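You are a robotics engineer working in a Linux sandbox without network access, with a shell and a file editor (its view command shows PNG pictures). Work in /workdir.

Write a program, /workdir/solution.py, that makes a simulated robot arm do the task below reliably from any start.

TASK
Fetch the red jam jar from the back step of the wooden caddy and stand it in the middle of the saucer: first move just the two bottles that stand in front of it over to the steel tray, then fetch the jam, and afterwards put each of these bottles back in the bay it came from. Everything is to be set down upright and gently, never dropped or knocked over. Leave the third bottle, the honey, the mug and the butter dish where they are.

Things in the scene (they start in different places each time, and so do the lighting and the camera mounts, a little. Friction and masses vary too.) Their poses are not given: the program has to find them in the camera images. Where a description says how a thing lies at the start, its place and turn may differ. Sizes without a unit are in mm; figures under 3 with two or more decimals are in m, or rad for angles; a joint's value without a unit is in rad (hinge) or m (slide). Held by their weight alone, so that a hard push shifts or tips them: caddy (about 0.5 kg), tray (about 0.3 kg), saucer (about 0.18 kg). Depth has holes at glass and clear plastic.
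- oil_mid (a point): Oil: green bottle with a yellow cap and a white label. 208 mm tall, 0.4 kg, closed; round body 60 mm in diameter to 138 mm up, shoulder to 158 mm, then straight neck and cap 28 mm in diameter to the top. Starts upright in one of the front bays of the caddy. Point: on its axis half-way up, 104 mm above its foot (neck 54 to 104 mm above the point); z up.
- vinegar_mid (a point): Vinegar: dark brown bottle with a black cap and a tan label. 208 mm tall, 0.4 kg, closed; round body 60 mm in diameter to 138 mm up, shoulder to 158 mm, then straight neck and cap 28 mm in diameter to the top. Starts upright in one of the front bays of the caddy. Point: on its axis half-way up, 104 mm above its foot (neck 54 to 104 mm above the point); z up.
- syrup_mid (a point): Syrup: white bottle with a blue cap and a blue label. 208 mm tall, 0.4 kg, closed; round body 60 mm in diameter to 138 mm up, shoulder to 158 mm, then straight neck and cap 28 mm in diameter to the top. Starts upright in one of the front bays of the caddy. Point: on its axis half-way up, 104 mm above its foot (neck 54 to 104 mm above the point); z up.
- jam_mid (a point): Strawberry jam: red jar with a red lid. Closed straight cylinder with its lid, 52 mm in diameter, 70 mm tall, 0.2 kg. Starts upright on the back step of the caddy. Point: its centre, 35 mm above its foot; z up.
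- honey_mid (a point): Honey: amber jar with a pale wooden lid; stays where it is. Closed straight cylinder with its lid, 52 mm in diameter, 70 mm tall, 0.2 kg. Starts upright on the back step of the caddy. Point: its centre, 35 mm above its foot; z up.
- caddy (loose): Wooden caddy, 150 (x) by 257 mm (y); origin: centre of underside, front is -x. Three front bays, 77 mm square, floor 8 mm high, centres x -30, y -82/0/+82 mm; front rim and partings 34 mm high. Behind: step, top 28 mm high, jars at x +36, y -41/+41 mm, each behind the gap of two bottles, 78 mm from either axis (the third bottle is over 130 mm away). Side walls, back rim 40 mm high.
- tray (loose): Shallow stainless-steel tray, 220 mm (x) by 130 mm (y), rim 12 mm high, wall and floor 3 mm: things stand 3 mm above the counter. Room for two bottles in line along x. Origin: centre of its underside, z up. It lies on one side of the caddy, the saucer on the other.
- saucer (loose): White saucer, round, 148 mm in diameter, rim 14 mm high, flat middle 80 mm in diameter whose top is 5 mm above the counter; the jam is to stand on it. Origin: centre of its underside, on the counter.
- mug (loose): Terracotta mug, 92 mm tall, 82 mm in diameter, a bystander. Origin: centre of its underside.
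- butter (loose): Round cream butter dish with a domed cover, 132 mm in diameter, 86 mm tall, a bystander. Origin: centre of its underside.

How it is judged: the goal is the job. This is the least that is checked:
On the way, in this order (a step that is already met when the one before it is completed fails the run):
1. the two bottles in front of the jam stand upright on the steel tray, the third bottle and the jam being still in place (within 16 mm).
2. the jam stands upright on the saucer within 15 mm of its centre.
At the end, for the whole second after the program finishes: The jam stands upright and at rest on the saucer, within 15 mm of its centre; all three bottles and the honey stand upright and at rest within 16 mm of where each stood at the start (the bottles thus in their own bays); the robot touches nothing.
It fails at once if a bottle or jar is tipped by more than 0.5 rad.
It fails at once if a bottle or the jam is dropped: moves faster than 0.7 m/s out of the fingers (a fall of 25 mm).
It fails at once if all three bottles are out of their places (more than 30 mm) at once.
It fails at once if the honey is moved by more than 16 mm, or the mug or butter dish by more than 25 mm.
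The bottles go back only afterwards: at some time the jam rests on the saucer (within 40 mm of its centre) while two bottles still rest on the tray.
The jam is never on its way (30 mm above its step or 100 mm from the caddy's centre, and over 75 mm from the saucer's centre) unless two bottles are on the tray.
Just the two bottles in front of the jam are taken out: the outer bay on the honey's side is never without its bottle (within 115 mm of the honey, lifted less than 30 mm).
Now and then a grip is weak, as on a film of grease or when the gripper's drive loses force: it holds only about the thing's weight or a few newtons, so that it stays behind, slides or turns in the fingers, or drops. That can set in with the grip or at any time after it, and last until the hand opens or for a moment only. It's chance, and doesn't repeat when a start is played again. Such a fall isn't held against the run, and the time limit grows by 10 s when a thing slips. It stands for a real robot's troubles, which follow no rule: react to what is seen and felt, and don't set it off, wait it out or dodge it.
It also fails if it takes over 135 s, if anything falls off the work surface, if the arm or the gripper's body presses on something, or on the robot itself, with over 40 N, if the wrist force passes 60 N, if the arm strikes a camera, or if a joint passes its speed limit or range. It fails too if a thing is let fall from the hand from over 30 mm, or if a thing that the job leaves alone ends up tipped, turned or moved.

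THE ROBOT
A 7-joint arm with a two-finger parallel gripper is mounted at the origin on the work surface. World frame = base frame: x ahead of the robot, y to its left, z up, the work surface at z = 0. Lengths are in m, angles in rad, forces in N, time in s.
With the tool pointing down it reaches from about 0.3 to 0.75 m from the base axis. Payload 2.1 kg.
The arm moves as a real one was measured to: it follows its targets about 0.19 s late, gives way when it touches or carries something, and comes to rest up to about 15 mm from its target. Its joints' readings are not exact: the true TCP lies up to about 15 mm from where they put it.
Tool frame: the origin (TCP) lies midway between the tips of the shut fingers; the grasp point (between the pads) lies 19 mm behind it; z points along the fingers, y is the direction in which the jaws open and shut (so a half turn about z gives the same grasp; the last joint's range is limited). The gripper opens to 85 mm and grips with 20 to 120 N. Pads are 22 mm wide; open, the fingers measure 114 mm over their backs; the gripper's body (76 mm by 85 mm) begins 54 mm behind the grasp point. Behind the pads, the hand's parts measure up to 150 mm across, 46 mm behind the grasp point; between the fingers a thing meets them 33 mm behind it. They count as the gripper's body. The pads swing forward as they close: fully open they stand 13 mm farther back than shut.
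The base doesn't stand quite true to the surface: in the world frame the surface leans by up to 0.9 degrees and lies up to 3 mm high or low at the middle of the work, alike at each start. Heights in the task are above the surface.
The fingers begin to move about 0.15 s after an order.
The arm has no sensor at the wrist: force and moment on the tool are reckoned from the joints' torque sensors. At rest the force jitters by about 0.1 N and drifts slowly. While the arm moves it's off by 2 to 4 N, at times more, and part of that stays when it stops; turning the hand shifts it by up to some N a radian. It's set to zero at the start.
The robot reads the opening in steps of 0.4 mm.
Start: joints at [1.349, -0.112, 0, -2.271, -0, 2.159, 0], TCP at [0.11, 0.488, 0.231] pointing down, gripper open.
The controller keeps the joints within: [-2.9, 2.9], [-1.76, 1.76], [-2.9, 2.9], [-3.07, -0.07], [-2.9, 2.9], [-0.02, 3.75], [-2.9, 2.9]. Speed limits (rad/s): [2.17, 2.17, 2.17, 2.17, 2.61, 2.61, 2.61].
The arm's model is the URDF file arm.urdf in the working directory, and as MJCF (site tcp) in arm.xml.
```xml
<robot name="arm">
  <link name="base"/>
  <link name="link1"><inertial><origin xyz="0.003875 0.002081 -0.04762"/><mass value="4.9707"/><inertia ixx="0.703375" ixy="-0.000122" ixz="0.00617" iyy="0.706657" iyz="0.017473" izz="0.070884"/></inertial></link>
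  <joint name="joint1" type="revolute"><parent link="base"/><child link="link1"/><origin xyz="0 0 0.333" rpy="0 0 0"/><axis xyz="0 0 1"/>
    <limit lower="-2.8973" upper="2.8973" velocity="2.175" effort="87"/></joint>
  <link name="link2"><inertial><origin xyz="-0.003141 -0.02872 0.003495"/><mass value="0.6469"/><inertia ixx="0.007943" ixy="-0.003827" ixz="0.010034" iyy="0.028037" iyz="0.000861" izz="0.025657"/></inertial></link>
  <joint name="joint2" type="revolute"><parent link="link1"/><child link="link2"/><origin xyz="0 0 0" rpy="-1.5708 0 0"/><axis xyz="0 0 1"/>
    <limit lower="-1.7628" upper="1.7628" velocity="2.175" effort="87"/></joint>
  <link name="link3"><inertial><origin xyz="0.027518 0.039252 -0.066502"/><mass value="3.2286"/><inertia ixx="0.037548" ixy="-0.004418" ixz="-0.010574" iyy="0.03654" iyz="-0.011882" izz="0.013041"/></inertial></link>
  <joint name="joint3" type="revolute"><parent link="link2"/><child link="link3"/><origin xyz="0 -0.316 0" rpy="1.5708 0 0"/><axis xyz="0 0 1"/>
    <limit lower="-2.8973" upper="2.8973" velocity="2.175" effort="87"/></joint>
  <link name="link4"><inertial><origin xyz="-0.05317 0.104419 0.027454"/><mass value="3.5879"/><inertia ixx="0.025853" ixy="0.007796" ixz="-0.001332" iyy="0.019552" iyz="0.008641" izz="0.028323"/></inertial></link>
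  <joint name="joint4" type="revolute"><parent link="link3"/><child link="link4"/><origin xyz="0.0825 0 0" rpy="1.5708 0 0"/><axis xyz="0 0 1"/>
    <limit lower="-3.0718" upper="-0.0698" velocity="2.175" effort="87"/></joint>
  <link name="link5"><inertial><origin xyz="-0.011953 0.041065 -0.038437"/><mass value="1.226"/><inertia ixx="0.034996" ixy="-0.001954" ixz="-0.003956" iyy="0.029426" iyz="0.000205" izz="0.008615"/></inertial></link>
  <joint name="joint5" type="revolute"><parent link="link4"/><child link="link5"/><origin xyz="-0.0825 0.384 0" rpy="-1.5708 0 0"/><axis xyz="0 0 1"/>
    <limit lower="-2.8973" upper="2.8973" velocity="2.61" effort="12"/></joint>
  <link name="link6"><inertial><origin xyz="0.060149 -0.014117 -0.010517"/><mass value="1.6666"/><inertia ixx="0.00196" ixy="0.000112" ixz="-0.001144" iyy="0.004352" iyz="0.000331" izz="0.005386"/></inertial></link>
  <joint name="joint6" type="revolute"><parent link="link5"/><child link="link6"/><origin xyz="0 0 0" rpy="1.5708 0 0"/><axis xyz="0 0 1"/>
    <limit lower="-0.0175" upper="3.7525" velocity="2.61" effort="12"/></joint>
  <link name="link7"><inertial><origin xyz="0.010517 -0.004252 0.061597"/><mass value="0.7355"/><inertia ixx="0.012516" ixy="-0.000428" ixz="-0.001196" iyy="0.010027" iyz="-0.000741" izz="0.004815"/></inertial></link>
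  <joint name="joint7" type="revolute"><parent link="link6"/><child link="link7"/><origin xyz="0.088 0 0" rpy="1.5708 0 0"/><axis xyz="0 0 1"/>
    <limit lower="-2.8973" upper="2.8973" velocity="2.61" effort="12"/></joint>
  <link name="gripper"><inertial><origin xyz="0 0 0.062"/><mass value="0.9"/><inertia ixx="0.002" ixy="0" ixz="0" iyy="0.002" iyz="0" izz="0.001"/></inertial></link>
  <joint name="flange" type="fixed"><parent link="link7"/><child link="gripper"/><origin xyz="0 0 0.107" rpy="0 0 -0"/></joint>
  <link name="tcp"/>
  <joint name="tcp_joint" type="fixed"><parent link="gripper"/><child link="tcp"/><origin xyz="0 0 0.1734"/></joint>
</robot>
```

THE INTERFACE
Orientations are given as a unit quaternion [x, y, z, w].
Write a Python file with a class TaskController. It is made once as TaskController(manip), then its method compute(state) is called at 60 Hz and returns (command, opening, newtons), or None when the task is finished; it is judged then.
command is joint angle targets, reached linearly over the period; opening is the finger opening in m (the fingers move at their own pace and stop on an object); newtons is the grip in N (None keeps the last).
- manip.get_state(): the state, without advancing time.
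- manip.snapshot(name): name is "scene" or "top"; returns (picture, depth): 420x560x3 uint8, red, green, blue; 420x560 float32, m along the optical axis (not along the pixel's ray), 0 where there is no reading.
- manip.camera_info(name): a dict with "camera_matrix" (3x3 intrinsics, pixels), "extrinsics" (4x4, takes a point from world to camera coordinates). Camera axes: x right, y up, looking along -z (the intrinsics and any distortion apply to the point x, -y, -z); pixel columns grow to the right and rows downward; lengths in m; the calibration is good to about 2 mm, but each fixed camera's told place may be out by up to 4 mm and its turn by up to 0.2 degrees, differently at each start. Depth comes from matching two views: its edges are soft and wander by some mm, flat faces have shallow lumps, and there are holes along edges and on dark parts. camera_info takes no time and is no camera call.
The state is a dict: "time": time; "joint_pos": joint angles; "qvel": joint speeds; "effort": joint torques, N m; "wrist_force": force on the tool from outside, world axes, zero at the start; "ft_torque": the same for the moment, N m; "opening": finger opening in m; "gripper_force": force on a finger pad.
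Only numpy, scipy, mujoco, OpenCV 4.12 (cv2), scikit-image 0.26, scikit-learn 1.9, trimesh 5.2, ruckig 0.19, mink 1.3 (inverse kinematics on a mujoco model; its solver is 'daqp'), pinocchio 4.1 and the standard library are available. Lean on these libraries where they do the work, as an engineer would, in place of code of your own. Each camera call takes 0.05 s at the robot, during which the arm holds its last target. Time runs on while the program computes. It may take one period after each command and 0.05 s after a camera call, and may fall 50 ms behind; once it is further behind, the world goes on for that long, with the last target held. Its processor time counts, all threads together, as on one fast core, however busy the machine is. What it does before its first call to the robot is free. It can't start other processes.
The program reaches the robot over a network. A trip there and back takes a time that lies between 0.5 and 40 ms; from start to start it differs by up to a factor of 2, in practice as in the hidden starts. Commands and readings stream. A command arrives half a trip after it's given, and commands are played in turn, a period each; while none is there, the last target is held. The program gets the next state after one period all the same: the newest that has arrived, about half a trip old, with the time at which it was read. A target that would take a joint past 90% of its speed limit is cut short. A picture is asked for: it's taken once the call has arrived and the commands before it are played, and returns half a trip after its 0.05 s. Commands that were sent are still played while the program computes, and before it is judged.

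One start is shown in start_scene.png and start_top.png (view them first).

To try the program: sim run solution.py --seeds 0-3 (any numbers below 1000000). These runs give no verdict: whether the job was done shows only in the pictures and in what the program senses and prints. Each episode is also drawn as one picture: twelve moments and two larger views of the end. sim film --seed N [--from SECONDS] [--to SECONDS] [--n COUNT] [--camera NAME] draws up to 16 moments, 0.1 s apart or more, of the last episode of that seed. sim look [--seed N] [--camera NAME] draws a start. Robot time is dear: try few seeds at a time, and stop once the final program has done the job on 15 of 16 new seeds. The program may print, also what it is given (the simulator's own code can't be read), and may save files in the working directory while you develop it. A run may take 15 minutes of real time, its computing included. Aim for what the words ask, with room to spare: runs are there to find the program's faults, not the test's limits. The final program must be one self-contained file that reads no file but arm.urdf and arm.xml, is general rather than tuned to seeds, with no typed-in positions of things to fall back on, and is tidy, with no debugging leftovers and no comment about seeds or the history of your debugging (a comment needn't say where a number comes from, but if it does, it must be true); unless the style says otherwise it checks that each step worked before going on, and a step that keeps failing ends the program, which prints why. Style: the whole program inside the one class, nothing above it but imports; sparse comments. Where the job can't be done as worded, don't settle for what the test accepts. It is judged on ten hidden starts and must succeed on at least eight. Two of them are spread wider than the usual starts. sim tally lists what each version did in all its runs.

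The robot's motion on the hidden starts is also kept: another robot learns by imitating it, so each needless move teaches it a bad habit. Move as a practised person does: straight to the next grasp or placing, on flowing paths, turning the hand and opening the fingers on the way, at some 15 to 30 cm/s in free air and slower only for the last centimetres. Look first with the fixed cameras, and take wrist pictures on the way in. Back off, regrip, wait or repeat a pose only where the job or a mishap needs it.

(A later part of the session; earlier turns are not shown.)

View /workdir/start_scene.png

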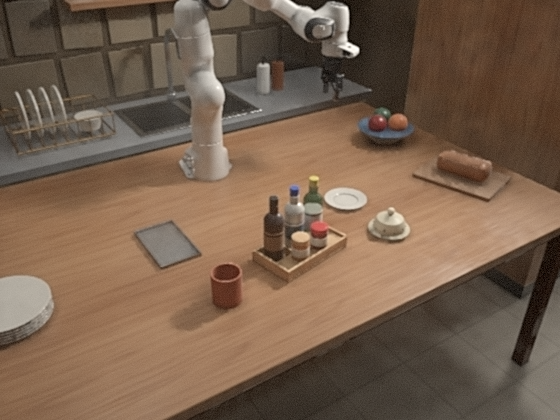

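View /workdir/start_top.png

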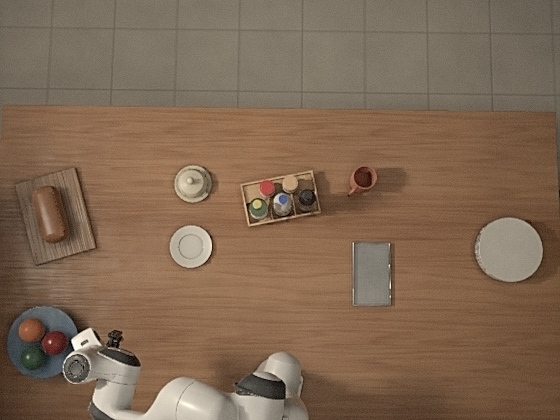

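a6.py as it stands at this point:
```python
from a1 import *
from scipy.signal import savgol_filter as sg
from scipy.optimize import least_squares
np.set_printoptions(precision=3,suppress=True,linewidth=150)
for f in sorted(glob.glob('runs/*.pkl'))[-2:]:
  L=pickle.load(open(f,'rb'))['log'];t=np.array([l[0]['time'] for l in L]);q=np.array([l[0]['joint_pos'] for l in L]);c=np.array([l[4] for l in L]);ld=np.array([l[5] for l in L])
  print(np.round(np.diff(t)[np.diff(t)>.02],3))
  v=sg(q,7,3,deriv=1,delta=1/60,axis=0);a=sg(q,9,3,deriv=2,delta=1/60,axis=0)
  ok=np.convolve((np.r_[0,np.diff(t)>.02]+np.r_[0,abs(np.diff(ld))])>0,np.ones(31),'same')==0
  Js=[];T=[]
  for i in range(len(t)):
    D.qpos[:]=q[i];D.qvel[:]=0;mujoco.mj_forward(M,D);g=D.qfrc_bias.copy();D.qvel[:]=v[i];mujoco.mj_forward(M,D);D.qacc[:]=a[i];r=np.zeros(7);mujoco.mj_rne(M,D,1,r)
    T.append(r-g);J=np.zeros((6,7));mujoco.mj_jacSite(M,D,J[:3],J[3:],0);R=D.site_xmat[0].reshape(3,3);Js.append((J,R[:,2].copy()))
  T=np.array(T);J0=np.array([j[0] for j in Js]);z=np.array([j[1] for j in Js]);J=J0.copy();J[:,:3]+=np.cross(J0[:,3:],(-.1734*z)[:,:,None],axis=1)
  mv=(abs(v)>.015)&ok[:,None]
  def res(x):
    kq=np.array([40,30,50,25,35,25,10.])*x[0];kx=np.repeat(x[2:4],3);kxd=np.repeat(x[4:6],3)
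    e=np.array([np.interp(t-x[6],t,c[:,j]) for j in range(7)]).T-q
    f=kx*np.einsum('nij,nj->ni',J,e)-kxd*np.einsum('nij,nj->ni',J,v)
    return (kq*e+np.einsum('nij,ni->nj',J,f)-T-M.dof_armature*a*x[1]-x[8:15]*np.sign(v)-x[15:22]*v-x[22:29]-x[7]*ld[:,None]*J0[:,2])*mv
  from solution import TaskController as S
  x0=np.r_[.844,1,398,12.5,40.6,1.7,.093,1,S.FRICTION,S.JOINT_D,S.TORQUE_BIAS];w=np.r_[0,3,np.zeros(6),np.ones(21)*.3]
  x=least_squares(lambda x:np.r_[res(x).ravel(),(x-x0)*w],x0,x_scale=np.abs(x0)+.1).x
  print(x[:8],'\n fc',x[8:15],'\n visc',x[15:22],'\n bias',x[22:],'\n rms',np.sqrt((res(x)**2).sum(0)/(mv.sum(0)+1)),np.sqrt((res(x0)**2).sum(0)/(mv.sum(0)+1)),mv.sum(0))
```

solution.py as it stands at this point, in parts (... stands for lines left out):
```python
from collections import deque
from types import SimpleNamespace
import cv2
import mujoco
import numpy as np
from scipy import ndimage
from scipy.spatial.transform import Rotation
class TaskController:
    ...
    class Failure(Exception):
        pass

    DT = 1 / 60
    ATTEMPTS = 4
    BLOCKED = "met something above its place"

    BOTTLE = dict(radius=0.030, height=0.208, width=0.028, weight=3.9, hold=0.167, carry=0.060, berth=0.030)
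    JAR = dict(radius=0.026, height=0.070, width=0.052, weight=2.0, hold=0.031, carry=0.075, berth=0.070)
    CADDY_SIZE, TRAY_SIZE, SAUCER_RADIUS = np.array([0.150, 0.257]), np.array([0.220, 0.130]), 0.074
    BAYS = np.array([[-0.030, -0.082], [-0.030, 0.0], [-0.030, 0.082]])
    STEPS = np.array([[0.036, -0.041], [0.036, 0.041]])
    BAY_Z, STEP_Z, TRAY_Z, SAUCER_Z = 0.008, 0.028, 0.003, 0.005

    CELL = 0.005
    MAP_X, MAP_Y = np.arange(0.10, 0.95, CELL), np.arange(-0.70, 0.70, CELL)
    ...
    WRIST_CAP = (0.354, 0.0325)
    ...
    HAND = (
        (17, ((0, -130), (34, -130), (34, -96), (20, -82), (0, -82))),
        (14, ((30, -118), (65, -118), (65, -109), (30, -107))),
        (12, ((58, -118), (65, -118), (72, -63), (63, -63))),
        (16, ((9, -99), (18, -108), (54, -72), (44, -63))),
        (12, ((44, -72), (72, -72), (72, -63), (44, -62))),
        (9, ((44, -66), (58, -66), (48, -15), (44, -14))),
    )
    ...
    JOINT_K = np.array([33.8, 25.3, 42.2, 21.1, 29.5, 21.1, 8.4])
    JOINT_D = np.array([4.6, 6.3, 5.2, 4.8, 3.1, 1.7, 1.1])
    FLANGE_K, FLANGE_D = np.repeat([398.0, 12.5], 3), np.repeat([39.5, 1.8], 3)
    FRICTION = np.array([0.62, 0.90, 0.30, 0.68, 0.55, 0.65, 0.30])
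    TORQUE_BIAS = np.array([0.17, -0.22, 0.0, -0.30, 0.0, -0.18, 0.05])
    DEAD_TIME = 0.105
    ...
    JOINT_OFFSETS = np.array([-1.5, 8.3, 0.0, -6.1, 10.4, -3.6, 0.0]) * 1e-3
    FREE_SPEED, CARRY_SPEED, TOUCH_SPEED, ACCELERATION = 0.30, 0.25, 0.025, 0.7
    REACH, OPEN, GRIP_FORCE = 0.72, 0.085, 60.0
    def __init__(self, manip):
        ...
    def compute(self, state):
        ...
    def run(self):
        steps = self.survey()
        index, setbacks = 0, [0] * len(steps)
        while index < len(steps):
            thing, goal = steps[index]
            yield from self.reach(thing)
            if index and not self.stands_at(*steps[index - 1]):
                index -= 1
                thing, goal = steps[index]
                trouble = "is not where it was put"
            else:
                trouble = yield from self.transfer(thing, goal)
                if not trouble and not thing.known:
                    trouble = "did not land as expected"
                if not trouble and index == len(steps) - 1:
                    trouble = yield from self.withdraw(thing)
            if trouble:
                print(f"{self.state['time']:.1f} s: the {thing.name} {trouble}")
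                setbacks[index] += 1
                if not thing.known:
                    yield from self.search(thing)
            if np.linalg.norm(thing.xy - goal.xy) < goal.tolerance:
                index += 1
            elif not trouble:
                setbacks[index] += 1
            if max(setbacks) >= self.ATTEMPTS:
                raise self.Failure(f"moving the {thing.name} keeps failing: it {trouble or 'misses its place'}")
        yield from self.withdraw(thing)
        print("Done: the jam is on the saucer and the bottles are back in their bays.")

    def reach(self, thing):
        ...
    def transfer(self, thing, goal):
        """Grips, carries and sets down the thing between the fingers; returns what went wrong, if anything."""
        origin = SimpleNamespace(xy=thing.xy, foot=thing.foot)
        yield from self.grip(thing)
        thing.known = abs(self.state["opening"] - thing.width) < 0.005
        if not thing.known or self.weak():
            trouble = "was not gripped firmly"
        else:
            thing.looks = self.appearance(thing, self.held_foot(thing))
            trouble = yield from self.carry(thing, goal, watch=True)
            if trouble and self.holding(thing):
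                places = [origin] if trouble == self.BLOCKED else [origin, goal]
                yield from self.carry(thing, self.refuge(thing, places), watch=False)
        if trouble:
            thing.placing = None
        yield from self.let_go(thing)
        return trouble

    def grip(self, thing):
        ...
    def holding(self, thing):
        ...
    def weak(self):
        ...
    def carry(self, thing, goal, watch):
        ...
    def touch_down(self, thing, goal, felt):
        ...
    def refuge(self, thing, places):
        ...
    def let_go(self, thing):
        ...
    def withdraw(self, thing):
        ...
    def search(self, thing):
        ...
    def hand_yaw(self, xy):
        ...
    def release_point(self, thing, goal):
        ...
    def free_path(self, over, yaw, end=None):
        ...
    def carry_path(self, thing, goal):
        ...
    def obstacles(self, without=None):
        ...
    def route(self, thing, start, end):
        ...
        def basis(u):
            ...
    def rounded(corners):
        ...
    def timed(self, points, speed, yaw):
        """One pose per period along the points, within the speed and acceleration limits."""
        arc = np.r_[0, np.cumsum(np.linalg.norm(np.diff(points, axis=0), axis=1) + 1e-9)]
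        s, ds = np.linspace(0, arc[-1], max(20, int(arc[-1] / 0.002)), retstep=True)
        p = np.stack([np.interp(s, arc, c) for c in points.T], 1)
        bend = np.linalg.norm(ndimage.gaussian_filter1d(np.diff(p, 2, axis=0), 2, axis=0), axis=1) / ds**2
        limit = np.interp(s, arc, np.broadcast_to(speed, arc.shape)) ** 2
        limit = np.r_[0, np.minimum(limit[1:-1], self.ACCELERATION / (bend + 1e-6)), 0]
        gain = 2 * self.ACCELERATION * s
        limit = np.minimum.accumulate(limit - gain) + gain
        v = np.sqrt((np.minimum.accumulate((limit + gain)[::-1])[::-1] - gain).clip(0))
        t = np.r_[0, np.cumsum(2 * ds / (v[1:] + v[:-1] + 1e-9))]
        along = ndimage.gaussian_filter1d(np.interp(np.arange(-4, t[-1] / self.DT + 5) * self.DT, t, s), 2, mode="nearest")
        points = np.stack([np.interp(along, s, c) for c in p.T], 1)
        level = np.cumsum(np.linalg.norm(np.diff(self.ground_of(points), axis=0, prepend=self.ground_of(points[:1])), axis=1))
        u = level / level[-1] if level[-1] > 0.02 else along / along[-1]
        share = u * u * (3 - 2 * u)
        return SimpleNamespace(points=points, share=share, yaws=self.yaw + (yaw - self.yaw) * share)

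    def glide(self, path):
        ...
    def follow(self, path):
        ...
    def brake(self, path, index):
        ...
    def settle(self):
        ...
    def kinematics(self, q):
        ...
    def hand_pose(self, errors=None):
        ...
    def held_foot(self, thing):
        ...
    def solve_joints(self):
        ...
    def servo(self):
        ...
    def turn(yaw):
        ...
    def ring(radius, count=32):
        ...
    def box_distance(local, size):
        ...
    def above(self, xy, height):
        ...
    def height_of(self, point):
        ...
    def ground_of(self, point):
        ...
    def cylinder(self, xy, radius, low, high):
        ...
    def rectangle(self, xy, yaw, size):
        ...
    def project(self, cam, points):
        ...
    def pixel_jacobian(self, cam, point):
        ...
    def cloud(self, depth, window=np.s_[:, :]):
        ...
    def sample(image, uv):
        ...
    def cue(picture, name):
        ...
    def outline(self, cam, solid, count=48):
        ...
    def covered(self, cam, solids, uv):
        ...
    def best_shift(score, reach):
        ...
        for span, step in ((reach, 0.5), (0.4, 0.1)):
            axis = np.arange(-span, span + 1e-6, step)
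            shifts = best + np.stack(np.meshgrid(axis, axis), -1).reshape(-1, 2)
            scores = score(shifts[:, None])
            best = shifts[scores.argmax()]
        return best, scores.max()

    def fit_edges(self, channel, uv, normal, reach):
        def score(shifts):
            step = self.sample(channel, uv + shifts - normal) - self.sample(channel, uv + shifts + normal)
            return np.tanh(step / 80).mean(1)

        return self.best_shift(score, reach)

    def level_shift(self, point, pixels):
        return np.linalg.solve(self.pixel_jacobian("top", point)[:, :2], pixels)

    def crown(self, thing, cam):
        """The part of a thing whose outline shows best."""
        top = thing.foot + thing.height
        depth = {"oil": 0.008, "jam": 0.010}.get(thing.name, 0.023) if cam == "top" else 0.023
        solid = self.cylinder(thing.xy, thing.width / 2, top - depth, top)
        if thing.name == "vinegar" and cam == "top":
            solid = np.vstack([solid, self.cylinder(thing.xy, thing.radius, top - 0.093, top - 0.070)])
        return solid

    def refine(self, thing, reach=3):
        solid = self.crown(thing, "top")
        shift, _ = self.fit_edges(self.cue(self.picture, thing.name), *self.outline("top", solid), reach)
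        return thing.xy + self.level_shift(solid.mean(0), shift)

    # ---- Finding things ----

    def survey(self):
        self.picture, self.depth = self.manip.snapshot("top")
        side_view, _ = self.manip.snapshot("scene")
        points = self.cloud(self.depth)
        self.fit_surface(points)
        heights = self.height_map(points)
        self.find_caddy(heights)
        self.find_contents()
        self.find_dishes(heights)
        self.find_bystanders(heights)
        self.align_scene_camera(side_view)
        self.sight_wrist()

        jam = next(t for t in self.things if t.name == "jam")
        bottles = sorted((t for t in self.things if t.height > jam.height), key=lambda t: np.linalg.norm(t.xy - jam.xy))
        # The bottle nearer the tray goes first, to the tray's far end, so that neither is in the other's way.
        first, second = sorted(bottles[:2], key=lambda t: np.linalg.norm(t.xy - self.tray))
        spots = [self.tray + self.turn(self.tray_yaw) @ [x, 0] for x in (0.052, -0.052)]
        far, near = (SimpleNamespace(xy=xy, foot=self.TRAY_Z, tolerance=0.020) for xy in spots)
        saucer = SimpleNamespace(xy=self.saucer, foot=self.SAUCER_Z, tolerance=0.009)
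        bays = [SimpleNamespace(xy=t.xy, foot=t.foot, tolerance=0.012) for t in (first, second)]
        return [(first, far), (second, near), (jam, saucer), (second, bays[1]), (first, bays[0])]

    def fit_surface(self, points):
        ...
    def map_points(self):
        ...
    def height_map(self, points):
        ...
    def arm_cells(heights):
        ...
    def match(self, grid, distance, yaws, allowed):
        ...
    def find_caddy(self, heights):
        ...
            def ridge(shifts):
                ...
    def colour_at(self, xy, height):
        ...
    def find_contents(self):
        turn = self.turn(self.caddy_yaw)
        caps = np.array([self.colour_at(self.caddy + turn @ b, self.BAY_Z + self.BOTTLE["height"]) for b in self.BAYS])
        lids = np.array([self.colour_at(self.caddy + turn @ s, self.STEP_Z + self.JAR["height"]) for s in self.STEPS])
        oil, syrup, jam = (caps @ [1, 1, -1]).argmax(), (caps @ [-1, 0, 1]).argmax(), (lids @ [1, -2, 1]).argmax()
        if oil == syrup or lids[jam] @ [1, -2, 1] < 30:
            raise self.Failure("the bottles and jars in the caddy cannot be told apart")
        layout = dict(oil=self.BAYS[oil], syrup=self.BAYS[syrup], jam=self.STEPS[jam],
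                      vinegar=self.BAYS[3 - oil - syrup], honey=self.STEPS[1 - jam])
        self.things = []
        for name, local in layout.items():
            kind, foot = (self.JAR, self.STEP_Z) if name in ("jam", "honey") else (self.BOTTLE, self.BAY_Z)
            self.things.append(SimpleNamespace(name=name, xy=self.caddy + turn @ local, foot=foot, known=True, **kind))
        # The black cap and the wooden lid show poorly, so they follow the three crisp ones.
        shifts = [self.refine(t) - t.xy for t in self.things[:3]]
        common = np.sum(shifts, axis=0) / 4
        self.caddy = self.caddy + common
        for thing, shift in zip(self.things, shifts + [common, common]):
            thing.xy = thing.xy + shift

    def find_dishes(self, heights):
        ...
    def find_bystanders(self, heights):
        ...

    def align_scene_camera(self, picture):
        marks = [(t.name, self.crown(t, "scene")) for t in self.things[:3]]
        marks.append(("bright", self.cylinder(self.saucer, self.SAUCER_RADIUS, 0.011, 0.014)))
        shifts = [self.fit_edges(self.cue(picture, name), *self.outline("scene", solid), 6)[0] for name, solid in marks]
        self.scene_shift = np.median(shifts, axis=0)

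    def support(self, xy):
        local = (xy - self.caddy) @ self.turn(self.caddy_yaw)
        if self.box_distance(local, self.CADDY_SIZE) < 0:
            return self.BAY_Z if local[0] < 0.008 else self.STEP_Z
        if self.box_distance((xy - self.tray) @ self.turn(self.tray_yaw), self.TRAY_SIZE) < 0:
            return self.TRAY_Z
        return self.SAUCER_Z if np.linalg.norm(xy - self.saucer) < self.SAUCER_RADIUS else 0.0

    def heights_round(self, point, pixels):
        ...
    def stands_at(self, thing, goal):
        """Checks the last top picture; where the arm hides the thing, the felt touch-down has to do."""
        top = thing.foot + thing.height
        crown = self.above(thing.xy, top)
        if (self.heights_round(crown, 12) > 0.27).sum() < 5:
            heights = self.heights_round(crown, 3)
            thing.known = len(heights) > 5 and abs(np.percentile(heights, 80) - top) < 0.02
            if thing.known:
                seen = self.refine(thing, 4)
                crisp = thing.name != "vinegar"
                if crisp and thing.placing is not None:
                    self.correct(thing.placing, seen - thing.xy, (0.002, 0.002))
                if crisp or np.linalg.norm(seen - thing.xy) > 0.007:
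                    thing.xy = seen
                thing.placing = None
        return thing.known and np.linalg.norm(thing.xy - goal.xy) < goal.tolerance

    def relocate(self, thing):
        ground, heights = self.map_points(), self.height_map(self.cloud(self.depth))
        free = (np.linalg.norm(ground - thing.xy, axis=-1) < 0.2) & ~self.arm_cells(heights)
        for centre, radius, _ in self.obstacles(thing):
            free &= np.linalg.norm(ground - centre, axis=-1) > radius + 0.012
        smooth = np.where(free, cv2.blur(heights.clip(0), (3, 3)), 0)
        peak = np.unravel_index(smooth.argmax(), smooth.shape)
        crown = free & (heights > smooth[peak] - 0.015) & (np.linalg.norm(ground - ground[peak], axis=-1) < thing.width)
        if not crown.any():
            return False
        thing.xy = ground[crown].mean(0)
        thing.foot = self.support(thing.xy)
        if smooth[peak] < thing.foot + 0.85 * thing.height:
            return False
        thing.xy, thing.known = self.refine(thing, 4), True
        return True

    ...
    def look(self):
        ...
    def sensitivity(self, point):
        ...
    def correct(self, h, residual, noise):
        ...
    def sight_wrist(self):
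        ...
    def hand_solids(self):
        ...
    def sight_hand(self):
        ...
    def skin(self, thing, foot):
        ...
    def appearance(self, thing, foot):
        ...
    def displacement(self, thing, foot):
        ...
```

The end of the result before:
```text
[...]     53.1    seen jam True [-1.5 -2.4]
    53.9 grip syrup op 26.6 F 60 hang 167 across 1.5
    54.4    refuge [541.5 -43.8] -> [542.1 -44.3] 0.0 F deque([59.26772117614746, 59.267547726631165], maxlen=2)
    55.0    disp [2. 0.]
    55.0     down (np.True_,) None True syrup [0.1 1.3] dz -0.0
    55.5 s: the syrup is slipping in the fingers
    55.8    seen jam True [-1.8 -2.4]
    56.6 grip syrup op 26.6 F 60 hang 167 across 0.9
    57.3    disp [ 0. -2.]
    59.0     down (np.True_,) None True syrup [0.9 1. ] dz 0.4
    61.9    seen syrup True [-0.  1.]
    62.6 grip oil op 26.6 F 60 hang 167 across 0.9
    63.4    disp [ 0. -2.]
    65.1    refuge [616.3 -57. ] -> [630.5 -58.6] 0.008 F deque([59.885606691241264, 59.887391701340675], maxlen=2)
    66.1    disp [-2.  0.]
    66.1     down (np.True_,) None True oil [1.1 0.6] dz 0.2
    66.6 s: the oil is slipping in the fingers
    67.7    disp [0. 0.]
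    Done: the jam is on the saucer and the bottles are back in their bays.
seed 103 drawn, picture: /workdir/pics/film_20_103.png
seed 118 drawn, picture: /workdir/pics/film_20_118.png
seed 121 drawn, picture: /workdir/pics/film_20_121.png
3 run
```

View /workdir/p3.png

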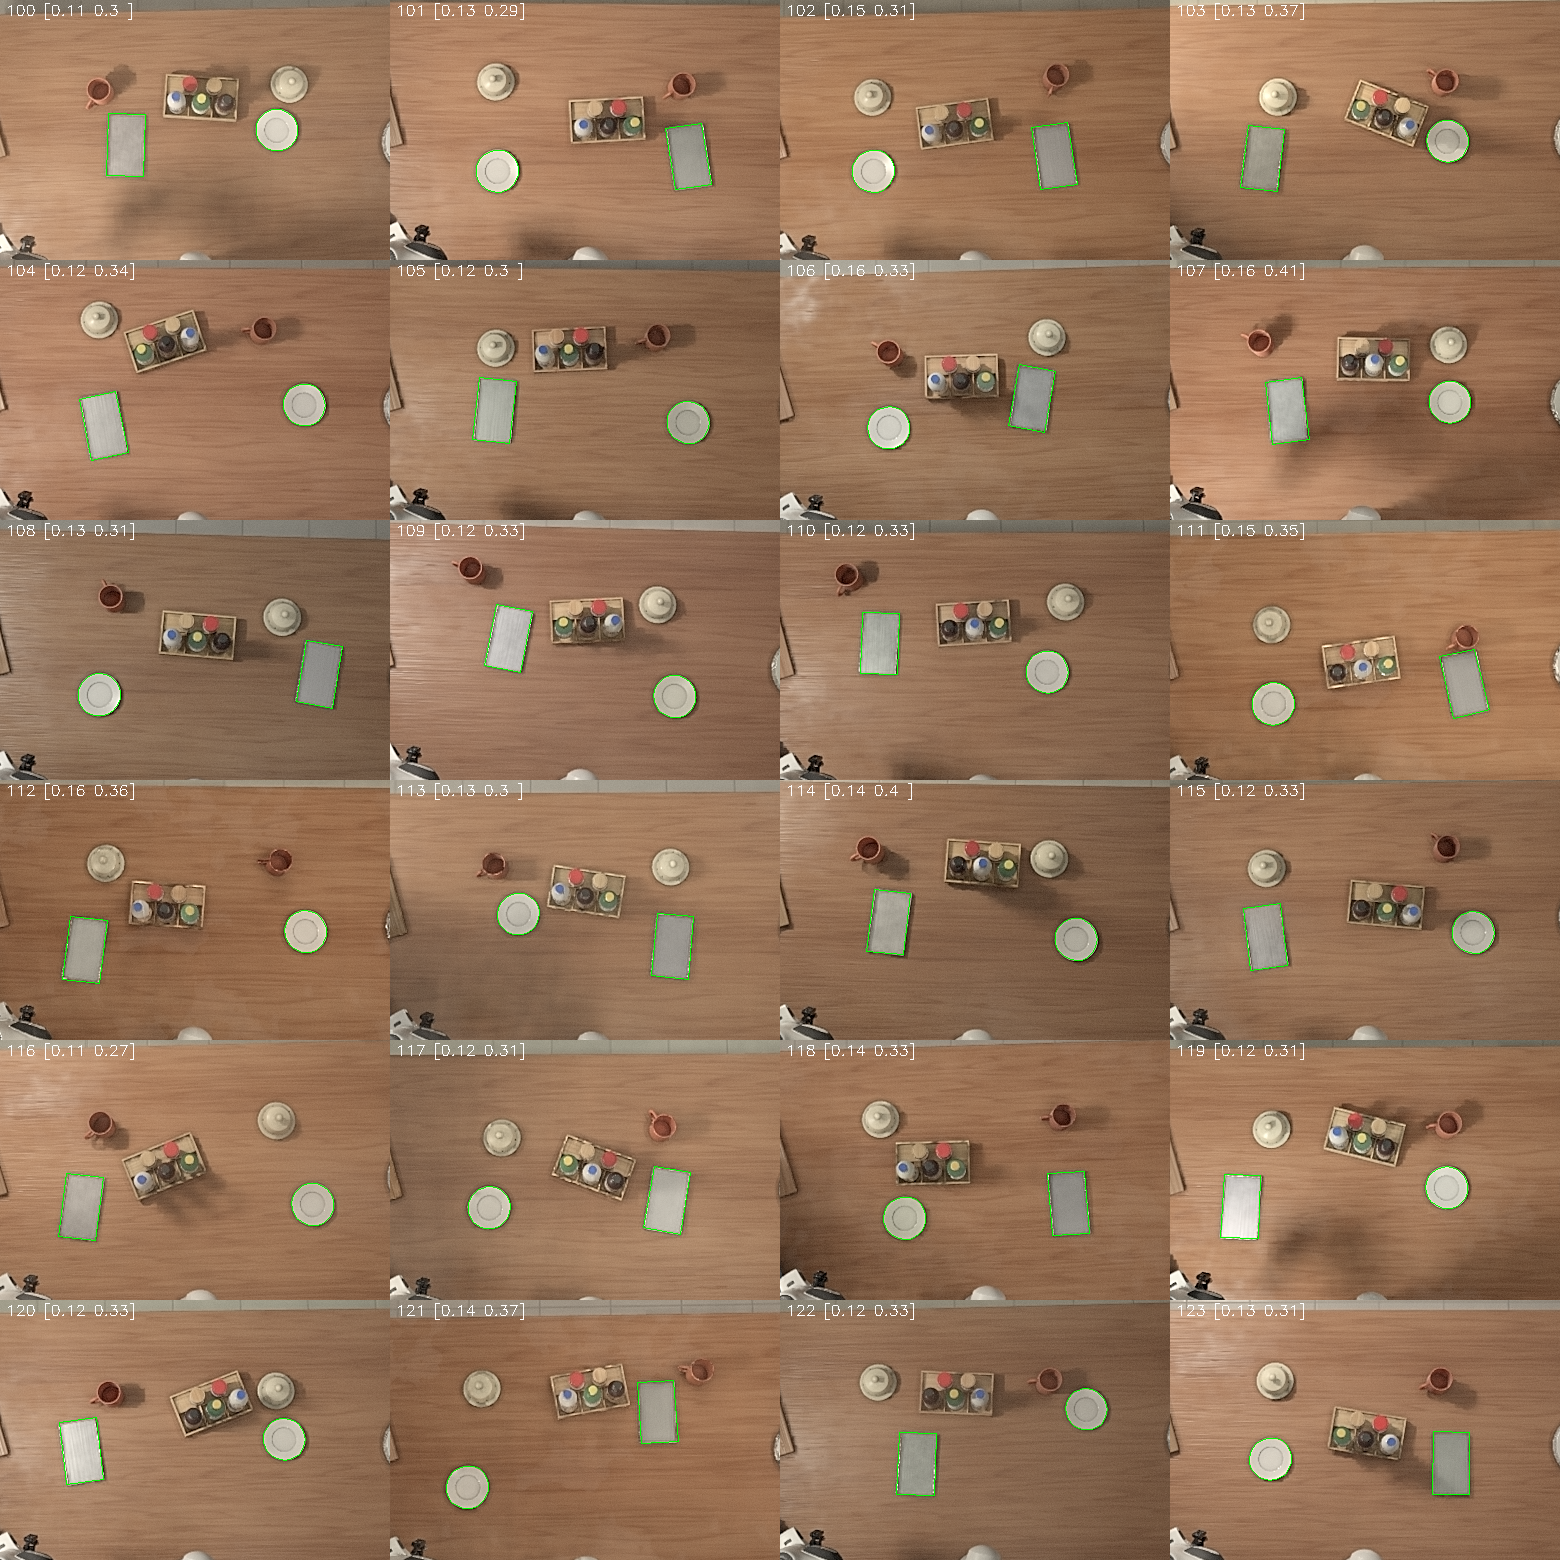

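```bash
cd /workdir; export OMP_NUM_THREADS=1 OPENBLAS_NUM_THREADS=1; python3 - <<'E'
s=open('solution.py').read()
def rep(a,b):
    global s
    assert s.count(a)==1,(s.count(a),a);s=s.replace(a,b)
def block(a,b,new):
    global s
    i=s.index(a);j=s.index(b,i);s=s[:i]+new+s[j:]
block("    def fit_edges","    def level_shift",'''    def edge_score(self, channel, uv, normal, shifts):
        step = self.sample(channel, uv + shifts - normal) - self.sample(channel, uv + shifts + normal)
        return np.tanh(step / 80).mean(1)

    def fit_edges(self, channel, uv, normal, reach):
        return self.best_shift(lambda shifts: self.edge_score(channel, uv, normal, shifts), reach)

''')
block("        shifts = [self.fit_edges(self.cue(picture, name)","    def support",'''        edges = [(self.cue(picture, name), *self.outline("scene", solid)) for name, solid in marks]
        self.scene_shift, _ = self.best_shift(lambda shifts: sum(self.edge_score(*e, shifts) for e in edges), 9)

''')
rep("""        smooth = np.where(free""","""        if thing.name == "jam":
            free &= self.sample(self.cue(self.picture, "jam"), self.project("top", self.above(ground, heights))) > 35
        smooth = np.where(free""")
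rep("            self.things.append(SimpleNamespace(name=name, xy=self.caddy + turn @ local, foot=foot, known=True, **kind))","""            xy = self.caddy + turn @ local
            self.things.append(SimpleNamespace(name=name, xy=xy, foot=foot, known=True, placing=None, **kind))""")
rep("    BOTTLE = dict(","    # width: where gripped; hold: TCP above the foot; carry: foot above the counter; berth: room needed beside bottles.\n    BOTTLE = dict(")
rep("""        level = np.cumsum(np.linalg.norm(np.diff(self.ground_of(points), axis=0, prepend=self.ground_of(points[:1])), axis=1))
        u = level / level[-1] if level[-1] > 0.02 else along / along[-1]
""","""        travel = np.r_[0, np.cumsum(np.linalg.norm(np.diff(self.ground_of(points), axis=0), axis=1))]
        u = travel / travel[-1] if travel[-1] > 0.02 else along / along[-1]
""")
rep("""        along = ndimage.gaussian_filter1d(np.interp(np.arange(-4, t[-1] / self.DT + 5) * self.DT, t, s), 2, mode="nearest")
""","""        ticks = np.arange(-4, t[-1] / self.DT + 5) * self.DT
        along = ndimage.gaussian_filter1d(np.interp(ticks, t, s), 2, mode="nearest")
""")
rep("# The bottle nearer the tray goes first, to the tray's far end, so that neither is in the other's way.","# The bottle nearer the tray goes first, to the end of the tray away from the robot.")
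rep("""            if trouble:
                print(f"{self.state['time']:.1f} s: the {thing.name} {trouble}")
                setbacks[index] += 1
""","""            if trouble:
                print(f"{self.state['time']:.1f} s: the {thing.name} {trouble}")
""")
rep("""            elif not trouble:
                setbacks[index] += 1
""","""            else:
                setbacks[index] += 1
""")
rep("""                trouble = "is not where it was put"
""","""                trouble = "is not where it was put"
""")
open('solution.py','w').write(s)
E
cat > t8.py <<'E'
import pickle,glob,numpy as np,os,time
from solution import TaskController as T
np.set_printoptions(precision=1,suppress=True,linewidth=170)
for f in sorted(glob.glob('runs/*.pkl')):
    try:d=pickle.load(open(f,'rb'))
    except Exception:continue
    class M:
        camera_info=lambda s,n:d['cams'][n]
        get_state=lambda s:d['shots'][0][1]
        snapshot=lambda s,n:d['shots'][n=='scene'][2]
    s=T(M());s.survey();o=[]
    for t in s.things[:4]:
        a=t.xy;t.xy=a+[.03,-.04];r=s.relocate(t);o.append((t.name,r,((t.xy-a)*1e3).round().tolist(),t.foot));t.xy=a
    print(s.scene_shift,d.get('shift'),o)
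E
python3 t8.py; python3 off.py 3 0.04 | grep -v "^None.*True"; awk 'length>125' solution.py; sed -n 85,275p solution.py
```

```text
[-1.1 -1.1] None [('oil', True, [0.0, -0.0], 0.008), ('syrup', True, [-0.0, 0.0], 0.008), ('jam', True, [-1.0, -0.0], 0.028), ('vinegar', True, [0.0, 3.0], 0.008)]
[-1.6  1.6] None [('oil', True, [-0.0, -0.0], 0.008), ('syrup', True, [-0.0, 0.0], 0.008), ('jam', True, [0.0, -0.0], 0.028), ('vinegar', True, [2.0, 2.0], 0.008)]
[-0.2 -2.1] [ 0.  -1.6] [('oil', True, [-0.0, -0.0], 0.008), ('syrup', True, [0.0, 0.0], 0.008), ('jam', True, [-0.0, 0.0], 0.028), ('vinegar', True, [3.0, 2.0], 0.008)]
[-0.4  0.4] [-0.4  0.8] [('oil', True, [-0.0, -0.0], 0.008), ('syrup', True, [-0.0, -0.0], 0.008), ('jam', True, [0.0, -0.0], 0.028), ('vinegar', True, [-17.0, -18.0], 0.008)]
[-0.7  1.4] [-0.7  1.5] [('oil', True, [-0.0, 0.0], 0.008), ('syrup', True, [-0.0, -0.0], 0.008), ('jam', True, [-1.0, -0.0], 0.028), ('vinegar', True, [5.0, -0.0], 0.008)]
[ 0.8 -0.7] [ 0.8 -0.7] [('oil', True, [0.0, 0.0], 0.008), ('syrup', True, [-0.0, 0.0], 0.008), ('jam', True, [-0.0, 0.0], 0.028), ('vinegar', True, [2.0, -2.0], 0.008)]
[ 0.8 -0.8] [ 1.  -0.8] [('oil', True, [-0.0, 0.0], 0.008), ('syrup', True, [0.0, -0.0], 0.008), ('jam', True, [-1.0, 0.0], 0.028), ('vinegar', True, [1.0, -0.0], 0.008)]
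[ 1.  -2.6] [ 0.8 -2.6] [('oil', True, [-0.0, 0.0], 0.008), ('syrup', True, [0.0, 0.0], 0.008), ('jam', True, [-0.0, 0.0], 0.028), ('vinegar', True, [2.0, 1.0], 0.008)]
Done: the jam is on the saucer and the bottles are back in their bays.
maxlag 7.2 maxF 10 slow [0.524, 0.019, 0.016, 0.017, 0.019, 0.016] T 41.93333333331144
Done: the jam is on the saucer and the bottles are back in their bays.
maxlag 7.1 maxF 9 slow [0.63, 0.02, 0.016, 0.023, 0.017, 0.016] T 45.116666666641876
Done: the jam is on the saucer and the bottles are back in their bays.
maxlag 7.0 maxF 9 slow [0.577, 0.02, 0.016, 0.017] T 38.483333333314576
Done: the jam is on the saucer and the bottles are back in their bays.
maxlag 7.3 maxF 9 slow [0.559, 0.023, 0.02, 0.016] T 39.41666666664706
Done: the jam is on the saucer and the bottles are back in their bays.
maxlag 6.2 maxF 9 slow [0.62, 0.021, 0.017, 0.022, 0.018] T 41.36666666664529
Done: the jam is on the saucer and the bottles are back in their bays.
maxlag 7.0 maxF 10 slow [0.615, 0.021, 0.021, 0.021, 0.016] T 42.24999999997782
        finger = [(x, near * (self.state["opening"] / 2 + y), z) for x in (-0.014, 0.014) for y in (0, 0.02) for z in (-0.07, 0)]

    def compute(self, state):
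        self.state = state
        self.forces.append(state["wrist_force"][2])
        self.squeezes.append(state["gripper_force"])
        try:
            next(self.job)
        except StopIteration:
            return None
        except self.Failure as reason:
            print(f"Stopped: {reason}")
            return None
        return self.servo(), self.opening, self.GRIP_FORCE

    # ---- The job ----

    def run(self):
        steps = self.survey()
        index, setbacks = 0, [0] * len(steps)
        while index < len(steps):
            thing, goal = steps[index]
            yield from self.reach(thing)
            if index and not self.stands_at(*steps[index - 1]):
                index -= 1
                thing, goal = steps[index]
                trouble = "is not where it was put"
            else:
                trouble = yield from self.transfer(thing, goal)
                if not trouble and not thing.known:
                    trouble = "did not land as expected"
                if not trouble and index == len(steps) - 1:
                    trouble = yield from self.withdraw(thing)
            if trouble:
                print(f"{self.state['time']:.1f} s: the {thing.name} {trouble}")
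                if not thing.known:
                    yield from self.search(thing)
            if np.linalg.norm(thing.xy - goal.xy) < goal.tolerance:
                index += 1
            else:
                setbacks[index] += 1
            if max(setbacks) >= self.ATTEMPTS:
                raise self.Failure(f"moving the {thing.name} keeps failing: it {trouble or 'misses its place'}")
        yield from self.withdraw(thing)
        print("Done: the jam is on the saucer and the bottles are back in their bays.")

    def reach(self, thing):
        grasp, yaw = self.above(thing.xy, thing.foot + thing.hold), self.hand_yaw(thing.xy)
        clear = self.above(thing.xy, thing.foot + thing.height + 0.022)
        if not self.calibrated:
            yield from self.follow(self.free_path(clear + 0.008 * self.up, yaw))
            yield from self.settle()
            self.sight_hand()
        yield from self.follow(self.free_path(clear, yaw, grasp))
        yield from self.settle()
        self.look()

    def transfer(self, thing, goal):
        """Grips, carries and sets down the thing between the fingers; returns what went wrong, if anything."""
        origin = SimpleNamespace(xy=thing.xy, foot=thing.foot)
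        yield from self.grip(thing)
        thing.known = abs(self.state["opening"] - thing.width) < 0.005
        if not thing.known or self.weak():
            trouble = "was not gripped firmly"
        else:
            thing.looks = self.appearance(thing, self.held_foot(thing))
            trouble = yield from self.carry(thing, goal, watch=True)
            if trouble and self.holding(thing):
                places = [origin] if trouble == self.BLOCKED else [origin, goal]
                yield from self.carry(thing, self.refuge(thing, places), watch=False)
        if trouble:
            thing.placing = None
        yield from self.let_go(thing)
        return trouble

    def grip(self, thing):
        self.opening, self.touching = 0.0, True
        openings = deque(maxlen=6)
        for _ in range(90):
            yield
            openings.append(self.state["opening"])
            if openings[-1] < thing.width + 0.008 and np.ptp(openings) < 0.0005:
                break
        # The jaws centre the thing one way; across the pads it stays where it stood.
        tcp, rotation = self.hand_pose()
        thing.across = (self.above(thing.xy, thing.foot + thing.hold) - tcp) @ rotation[:, 0]
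        thing.across_gain = -rotation[:, 0] @ self.sensitivity(tcp)
        thing.hang = self.height_of(tcp) - thing.foot

    def holding(self, thing):
        return self.state["opening"] > thing.width - 0.006

    def weak(self):
        return max(self.squeezes) < 0.7 * self.GRIP_FORCE

    def carry(self, thing, goal, watch):
        path = self.carry_path(thing, goal)
        self.touching, self.load = False, thing.weight
        free = deque([np.mean(self.forces)] * 15, maxlen=30)
        thing.known, felt = False, False
        for index in self.glide(path):
            yield
            foot = self.held_foot(thing)
            thing.xy = self.ground_of(foot)
            if not self.holding(thing):
                yield from self.brake(path, index)
                return "slipped out of the fingers"
            free.append(self.forces[-1])
            if index >= path.descent:
                push = np.mean(self.forces) - np.median(free)
                felt = push > thing.weight + 5 or (self.lag[2] > 0.002 and push > 0.5 * thing.weight + 1)
                if felt:
                    break
            elif watch and (self.weak() or (index == path.lifted and self.displacement(thing, foot)[1] > 0.012)):
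                yield from self.brake(path, index)
                return "is slipping in the fingers"
        return (yield from self.touch_down(thing, goal, felt))

    def touch_down(self, thing, goal, felt):
        """Stops pressing, and unless the landing felt just as expected, looks whether the thing is down."""
        self.target = self.target + self.up * ((self.hand_pose(self.applied)[0] - self.target) @ self.up)
        self.touching, self.load, thing.foot = True, 0.0, goal.foot
        if felt and not self.weak() and abs(self.height_of(self.held_foot(thing)) - goal.foot) < 0.007:
            tcp, rotation = self.hand_pose()
            thing.known = True
            thing.placing = (self.sensitivity(tcp) + np.outer(rotation[:, 0], thing.across_gain))[:2]
            return None
        for _ in range(6):
            yield
        aside, below = self.displacement(thing, self.above(thing.xy, goal.foot))
        thing.known, thing.placing = abs(aside) < 0.005 and abs(below) < 0.009, None
        return self.BLOCKED if below < -0.012 else None

    def refuge(self, thing, places):
        """The nearest place to stand a badly held thing: one of `places`, or bare counter."""
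        here, ground = self.ground_of(self.held_foot(thing)), self.map_points().reshape(-1, 2)
        ground = ground[np.linalg.norm(ground - here, axis=1) < 0.2]
        gaps = [np.linalg.norm(ground - centre, axis=1) - radius - 0.025 for centre, radius, _ in self.obstacles(thing)]
        gaps += [
            self.box_distance((ground - self.caddy) @ self.turn(self.caddy_yaw), self.CADDY_SIZE),
            self.box_distance((ground - self.tray) @ self.turn(self.tray_yaw), self.TRAY_SIZE),
            np.linalg.norm(ground - self.saucer, axis=1) - self.SAUCER_RADIUS,
        ]
        radius = np.linalg.norm(ground, axis=1)
        bare = ground[(np.min(gaps, axis=0) > thing.berth + 0.012) & (radius > 0.3) & (radius < self.REACH)]
        place = min(places, key=lambda p: np.linalg.norm(p.xy - here))
        distances = np.linalg.norm(bare - here, axis=1)
        if len(bare) and distances.min() + 0.02 < np.linalg.norm(place.xy - here):
            return SimpleNamespace(xy=bare[distances.argmin()], foot=0.0)
        return place

    def let_go(self, thing):
        self.opening, self.load = self.OPEN, 0.0
        yield
        if self.touching:
            self.look()
        for _ in range(90):
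            if self.state["opening"] > thing.width + 0.025:
                self.touching = False
                return
            yield
        raise self.Failure("the fingers do not open")

    def withdraw(self, thing):
        """Lifts the hand clear and checks that the thing stayed put."""
        clear = thing.foot + thing.height + 0.04
        if self.height_of(self.target) > clear - 0.01:
            return None
        foot = self.above(thing.xy, thing.foot)
        thing.looks = self.appearance(thing, foot)
        yield from self.follow(self.free_path(self.above(thing.xy, clear), self.yaw))
        yield from self.settle()
        thing.known = thing.known and abs(self.displacement(thing, foot)).max() < 0.007
        return None if thing.known else "moved as it was let go"

    def search(self, thing):
        """Swings the arm out of the top camera's way and finds a thing that got away."""
        side = 1 if thing.xy[1] < 0 else -1
        aside = 0.45 * self.turn(np.arctan2(thing.xy[1], thing.xy[0]) + 0.65 * side)[:, 0]
        yield from self.follow(self.free_path(self.above(aside, 0.26), self.hand_yaw(aside)))
        yield from self.settle()
        self.look()
        if not self.relocate(thing):
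            raise self.Failure(f"the {thing.name} is not standing anywhere near where it was lost")

    # ---- Paths ----

    def hand_yaw(self, xy):
        """Jaws front to back at the caddy; elsewhere the hand simply swings round with the arm."""
        swing = np.arctan2(xy[1], xy[0]) - np.arctan2(self.caddy[1], self.caddy[0])
        return self.caddy_yaw + np.pi / 2 + swing - np.clip(swing, -0.15, 0.15)
```

```bash
cd /workdir; export OMP_NUM_THREADS=1 OPENBLAS_NUM_THREADS=1; cat > t9.py <<'E'
import pickle,glob,numpy as np,os,time
from solution import TaskController as T
np.set_printoptions(precision=0,suppress=True,linewidth=170)
for f in sorted(glob.glob('runs/*.pkl')):
    try:d=pickle.load(open(f,'rb'))
    except Exception:continue
    class M:
        camera_info=lambda s,n:d['cams'][n]
        get_state=lambda s:d['shots'][0][1]
        snapshot=lambda s,n:d['shots'][n=='scene'][2]
    s=T(M());s.survey();t=s.things[3];cases=[(t.xy,t.foot,0)]
    tops=[i for i,x in enumerate(d['shots']) if x[0]=='top']
    dn=[e for e in d.get('ev',[]) if e[0]=='down' and e[1]=='vinegar']
    if dn:cases.append((dn[0][3],dn[0][4],tops[6]))
    for xy,foot,i in cases:
        s.picture,s.depth=d['shots'][i][2];t.xy,t.foot=xy,foot
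        P=s.cloud(s.depth);g=s.ground_of(P);h=s.height_of(P);o=[]
        for lo in(.12,.15,.175):
            k=(np.linalg.norm(g-xy,axis=1)<.042)&(h>foot+lo)&(h<.25);o.append((g[k].mean(0)-xy)*1e3)
        print(foot,*o,'edge',(s.refine(t,4)-xy)*1e3,(s.refine(t,1.5)-xy)*1e3)
E
python3 t9.py
```

```text
0.008 [-11.  -5.] [-9. -4.] [-6. -4.] edge [1. 3.] [1. 3.]
0.008 [-5. -5.] [-3. -2.] [-1. -1.] edge [2. 2.] [2. 2.]
0.008 [-8. -2.] [-7. -1.] [-6.  0.] edge [3. 2.] [3. 2.]
0.003 [-10.  10.] [-9.  9.] [-7.  8.] edge [-4.  3.] [-4.  3.]
0.008 [-7. -2.] [-5. -2.] [-3. -3.] edge [-2. -4.] [-2. -4.]
0.003 [-12.  -7.] [-10.  -5.] [-7. -4.] edge [-4. -2.] [-4. -2.]
0.008 [-7. -0.] [-5.  1.] [-3.  1.] edge [ 5. -0.] [ 5. -0.]
0.003 [ -4. -10.] [-4. -9.] [-4. -8.] edge [-4. -3.] [-4. -3.]
0.008 [-13.  -4.] [-10.  -4.] [-8. -3.] edge [ 2. -1.] [ 2. -1.]
0.008 [-4. -3.] [-3. -2.] [ 2. -2.] edge [ 1. -1.] [ 1. -1.]
0.003 [-8.  7.] [-7.  5.] [-7.  3.] edge [-1.  4.] [-1.  4.]
0.008 [-4. -1.] [-3. -1.] [-1. -0.] edge [3. 1.] [3. 1.]
0.003 [-4. -8.] [-4. -6.] [-4. -5.] edge [-2. -1.] [-2. -1.]
```

```bash
cd /workdir; export OMP_NUM_THREADS=1 OPENBLAS_NUM_THREADS=1; python3 - <<'E'
s=open('solution.py').read()
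def rep(a,b):
    global s
    assert s.count(a)==1,(s.count(a),a);s=s.replace(a,b)
rep("(heights > smooth[peak] - 0.015) & (np.linalg.norm(ground - ground[peak], axis=-1) < thing.width)","(heights > smooth[peak] - 0.025) & (np.linalg.norm(ground - ground[peak], axis=-1) < 0.045)")
rep("self.refine(thing, 4), True","self.refine(thing), True")
rep("seen = self.refine(thing, 4)","seen = self.refine(thing)")
rep("def refine(self, thing, reach=3):\n","def refine(self, thing):\n        reach = 2 if thing.name == \"vinegar\" else 4\n")
rep("""                crisp = thing.name != "vinegar"
""","""                crisp = thing.name != "vinegar"  # its dark outline is good to a few mm only
""")
rep("""                if not trouble and index == len(steps) - 1:
                    trouble = yield from self.withdraw(thing)
""","""                if index == len(steps) - 1 and thing.known and self.placed(thing, goal):
                    trouble = (yield from self.withdraw(thing)) or trouble
""")
rep("            if np.linalg.norm(thing.xy - goal.xy) < goal.tolerance:\n","            if self.placed(thing, goal):\n")
rep("""        yield from self.withdraw(thing)
        print("Done: the jam is on the saucer and the bottles are back in their bays.")
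""","""        print("Done: the jam is on the saucer and the bottles are back in their bays.")

    @staticmethod
    def placed(thing, goal):
        return np.linalg.norm(thing.xy - goal.xy) < goal.tolerance
""")
rep("return thing.known and np.linalg.norm(thing.xy - goal.xy) < goal.tolerance","return thing.known and self.placed(thing, goal)")
rep("""        clear = thing.foot + thing.height + 0.04
        if self.height_of(self.target) > clear - 0.01:
            return None
        foot = self.above(thing.xy, thing.foot)
""","""        foot = self.above(thing.xy, thing.foot)
""")
rep("self.free_path(self.above(thing.xy, clear), self.yaw)","self.free_path(foot + (thing.height + 0.04) * self.up, self.yaw)")
rep("thing.known = thing.known and abs(self.displacement","thing.known = abs(self.displacement")
rep("""        finger = [(x, near * (self.state["opening"] / 2 + y), z) for x in (-0.014, 0.014) for y in (0, 0.02) for z in (-0.07, 0)]
""","""        finger = [(x, near * (self.state["opening"] / 2 + y), z)
                  for x in (-0.014, 0.014) for y in (0, 0.02) for z in (-0.07, 0)]
""")
open('solution.py','w').write(s)
E
python3 t8.py | sed 's/.*\[(/(/'; python3 off.py 3 0.0 | grep -c Done; sim run solution.py --seeds 200-207
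```

```text
('oil', True, [0.0, -0.0], 0.008), ('syrup', True, [0.0, 0.0], 0.008), ('jam', True, [-0.0, -0.0], 0.028), ('vinegar', True, [1.0, 3.0], 0.008)]
('oil', True, [0.0, 0.0], 0.008), ('syrup', True, [-0.0, 0.0], 0.008), ('jam', True, [0.0, -0.0], 0.028), ('vinegar', True, [2.0, 2.0], 0.008)]
('oil', True, [-0.0, 0.0], 0.008), ('syrup', True, [0.0, 0.0], 0.008), ('jam', True, [-0.0, -0.0], 0.028), ('vinegar', True, [3.0, 2.0], 0.008)]
('oil', True, [0.0, -0.0], 0.008), ('syrup', True, [-0.0, -0.0], 0.008), ('jam', True, [0.0, -0.0], 0.028), ('vinegar', True, [-2.0, -4.0], 0.008)]
('oil', True, [-0.0, -0.0], 0.008), ('syrup', True, [0.0, -0.0], 0.008), ('jam', True, [-0.0, -0.0], 0.028), ('vinegar', True, [5.0, -0.0], 0.008)]
('oil', True, [0.0, 0.0], 0.008), ('syrup', True, [0.0, -0.0], 0.008), ('jam', True, [-0.0, 0.0], 0.028), ('vinegar', True, [1.0, -2.0], 0.008)]
('oil', True, [-0.0, 0.0], 0.008), ('syrup', True, [0.0, -0.0], 0.008), ('jam', True, [-1.0, 0.0], 0.028), ('vinegar', True, [1.0, -1.0], 0.008)]
('oil', True, [-0.0, -0.0], 0.008), ('syrup', True, [0.0, 0.0], 0.008), ('jam', True, [-0.0, -0.0], 0.028), ('vinegar', True, [2.0, 1.0], 0.008)]
6
seed 200: ran (41.8 s, 0.31 s of it while the program computed)
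  peaks (forces smoothed over 0.04 s; joint_speed as a share of its limit): {'wrist_N': 7.15, 'joint_speed': 0.49}
  printed:
    Done: the jam is on the saucer and the bottles are back in their bays.
seed 201: ran (40.73 s, 0.36 s of it while the program computed)
  peaks (forces smoothed over 0.04 s; joint_speed as a share of its limit): {'wrist_N': 7.1, 'joint_speed': 0.5}
  printed:
    Done: the jam is on the saucer and the bottles are back in their bays.
seed 202: ran (46.23 s, 0.51 s of it while the program computed)
  peaks (forces smoothed over 0.04 s; joint_speed as a share of its limit): {'wrist_N': 6.5, 'joint_speed': 0.5}
  printed:
    Done: the jam is on the saucer and the bottles are back in their bays.
seed 203: ran (44.95 s, 0.4 s of it while the program computed)
  peaks (forces smoothed over 0.04 s; joint_speed as a share of its limit): {'wrist_N': 6.86, 'joint_speed': 0.59}
  printed:
    Done: the jam is on the saucer and the bottles are back in their bays.
seed 204: ran (43.28 s, 0.31 s of it while the program computed)
  peaks (forces smoothed over 0.04 s; joint_speed as a share of its limit): {'wrist_N': 7.45, 'joint_speed': 0.33}
  printed:
    20.2 s: the jam is slipping in the fingers
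    25.2 s: the jam did not land as expected
    Done: the jam is on the saucer and the bottles are back in their bays.
seed 205: ran (41.44 s, 0.35 s of it while the program computed)
  peaks (forces smoothed over 0.04 s; joint_speed as a share of its limit): {'wrist_N': 7.12, 'joint_speed': 0.46}
  printed:
    Done: the jam is on the saucer and the bottles are back in their bays.
seed 206: ran (39.88 s, 0.39 s of it while the program computed)
  peaks (forces smoothed over 0.04 s; joint_speed as a share of its limit): {'wrist_N': 5.91, 'joint_speed': 0.44}
  printed:
    Done: the jam is on the saucer and the bottles are back in their bays.
seed 207: ran (40.84 s, 0.43 s of it while the program computed)
  peaks (forces smoothed over 0.04 s; joint_speed as a share of its limit): {'wrist_N': 6.62, 'joint_speed': 0.47}
  printed:
    Done: the jam is on the saucer and the bottles are back in their bays.
seed 200 drawn, picture: /workdir/pics/film_28_200.png
seed 201 drawn, picture: /workdir/pics/film_28_201.png
seed 202 drawn, picture: /workdir/pics/film_28_202.png
seed 203 drawn, picture: /workdir/pics/film_28_203.png
seed 204 drawn, picture: /workdir/pics/film_28_204.png
seed 205 drawn, picture: /workdir/pics/film_28_205.png
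seed 206 drawn, picture: /workdir/pics/film_28_206.png
seed 207 drawn, picture: /workdir/pics/film_28_207.png
8 run
```

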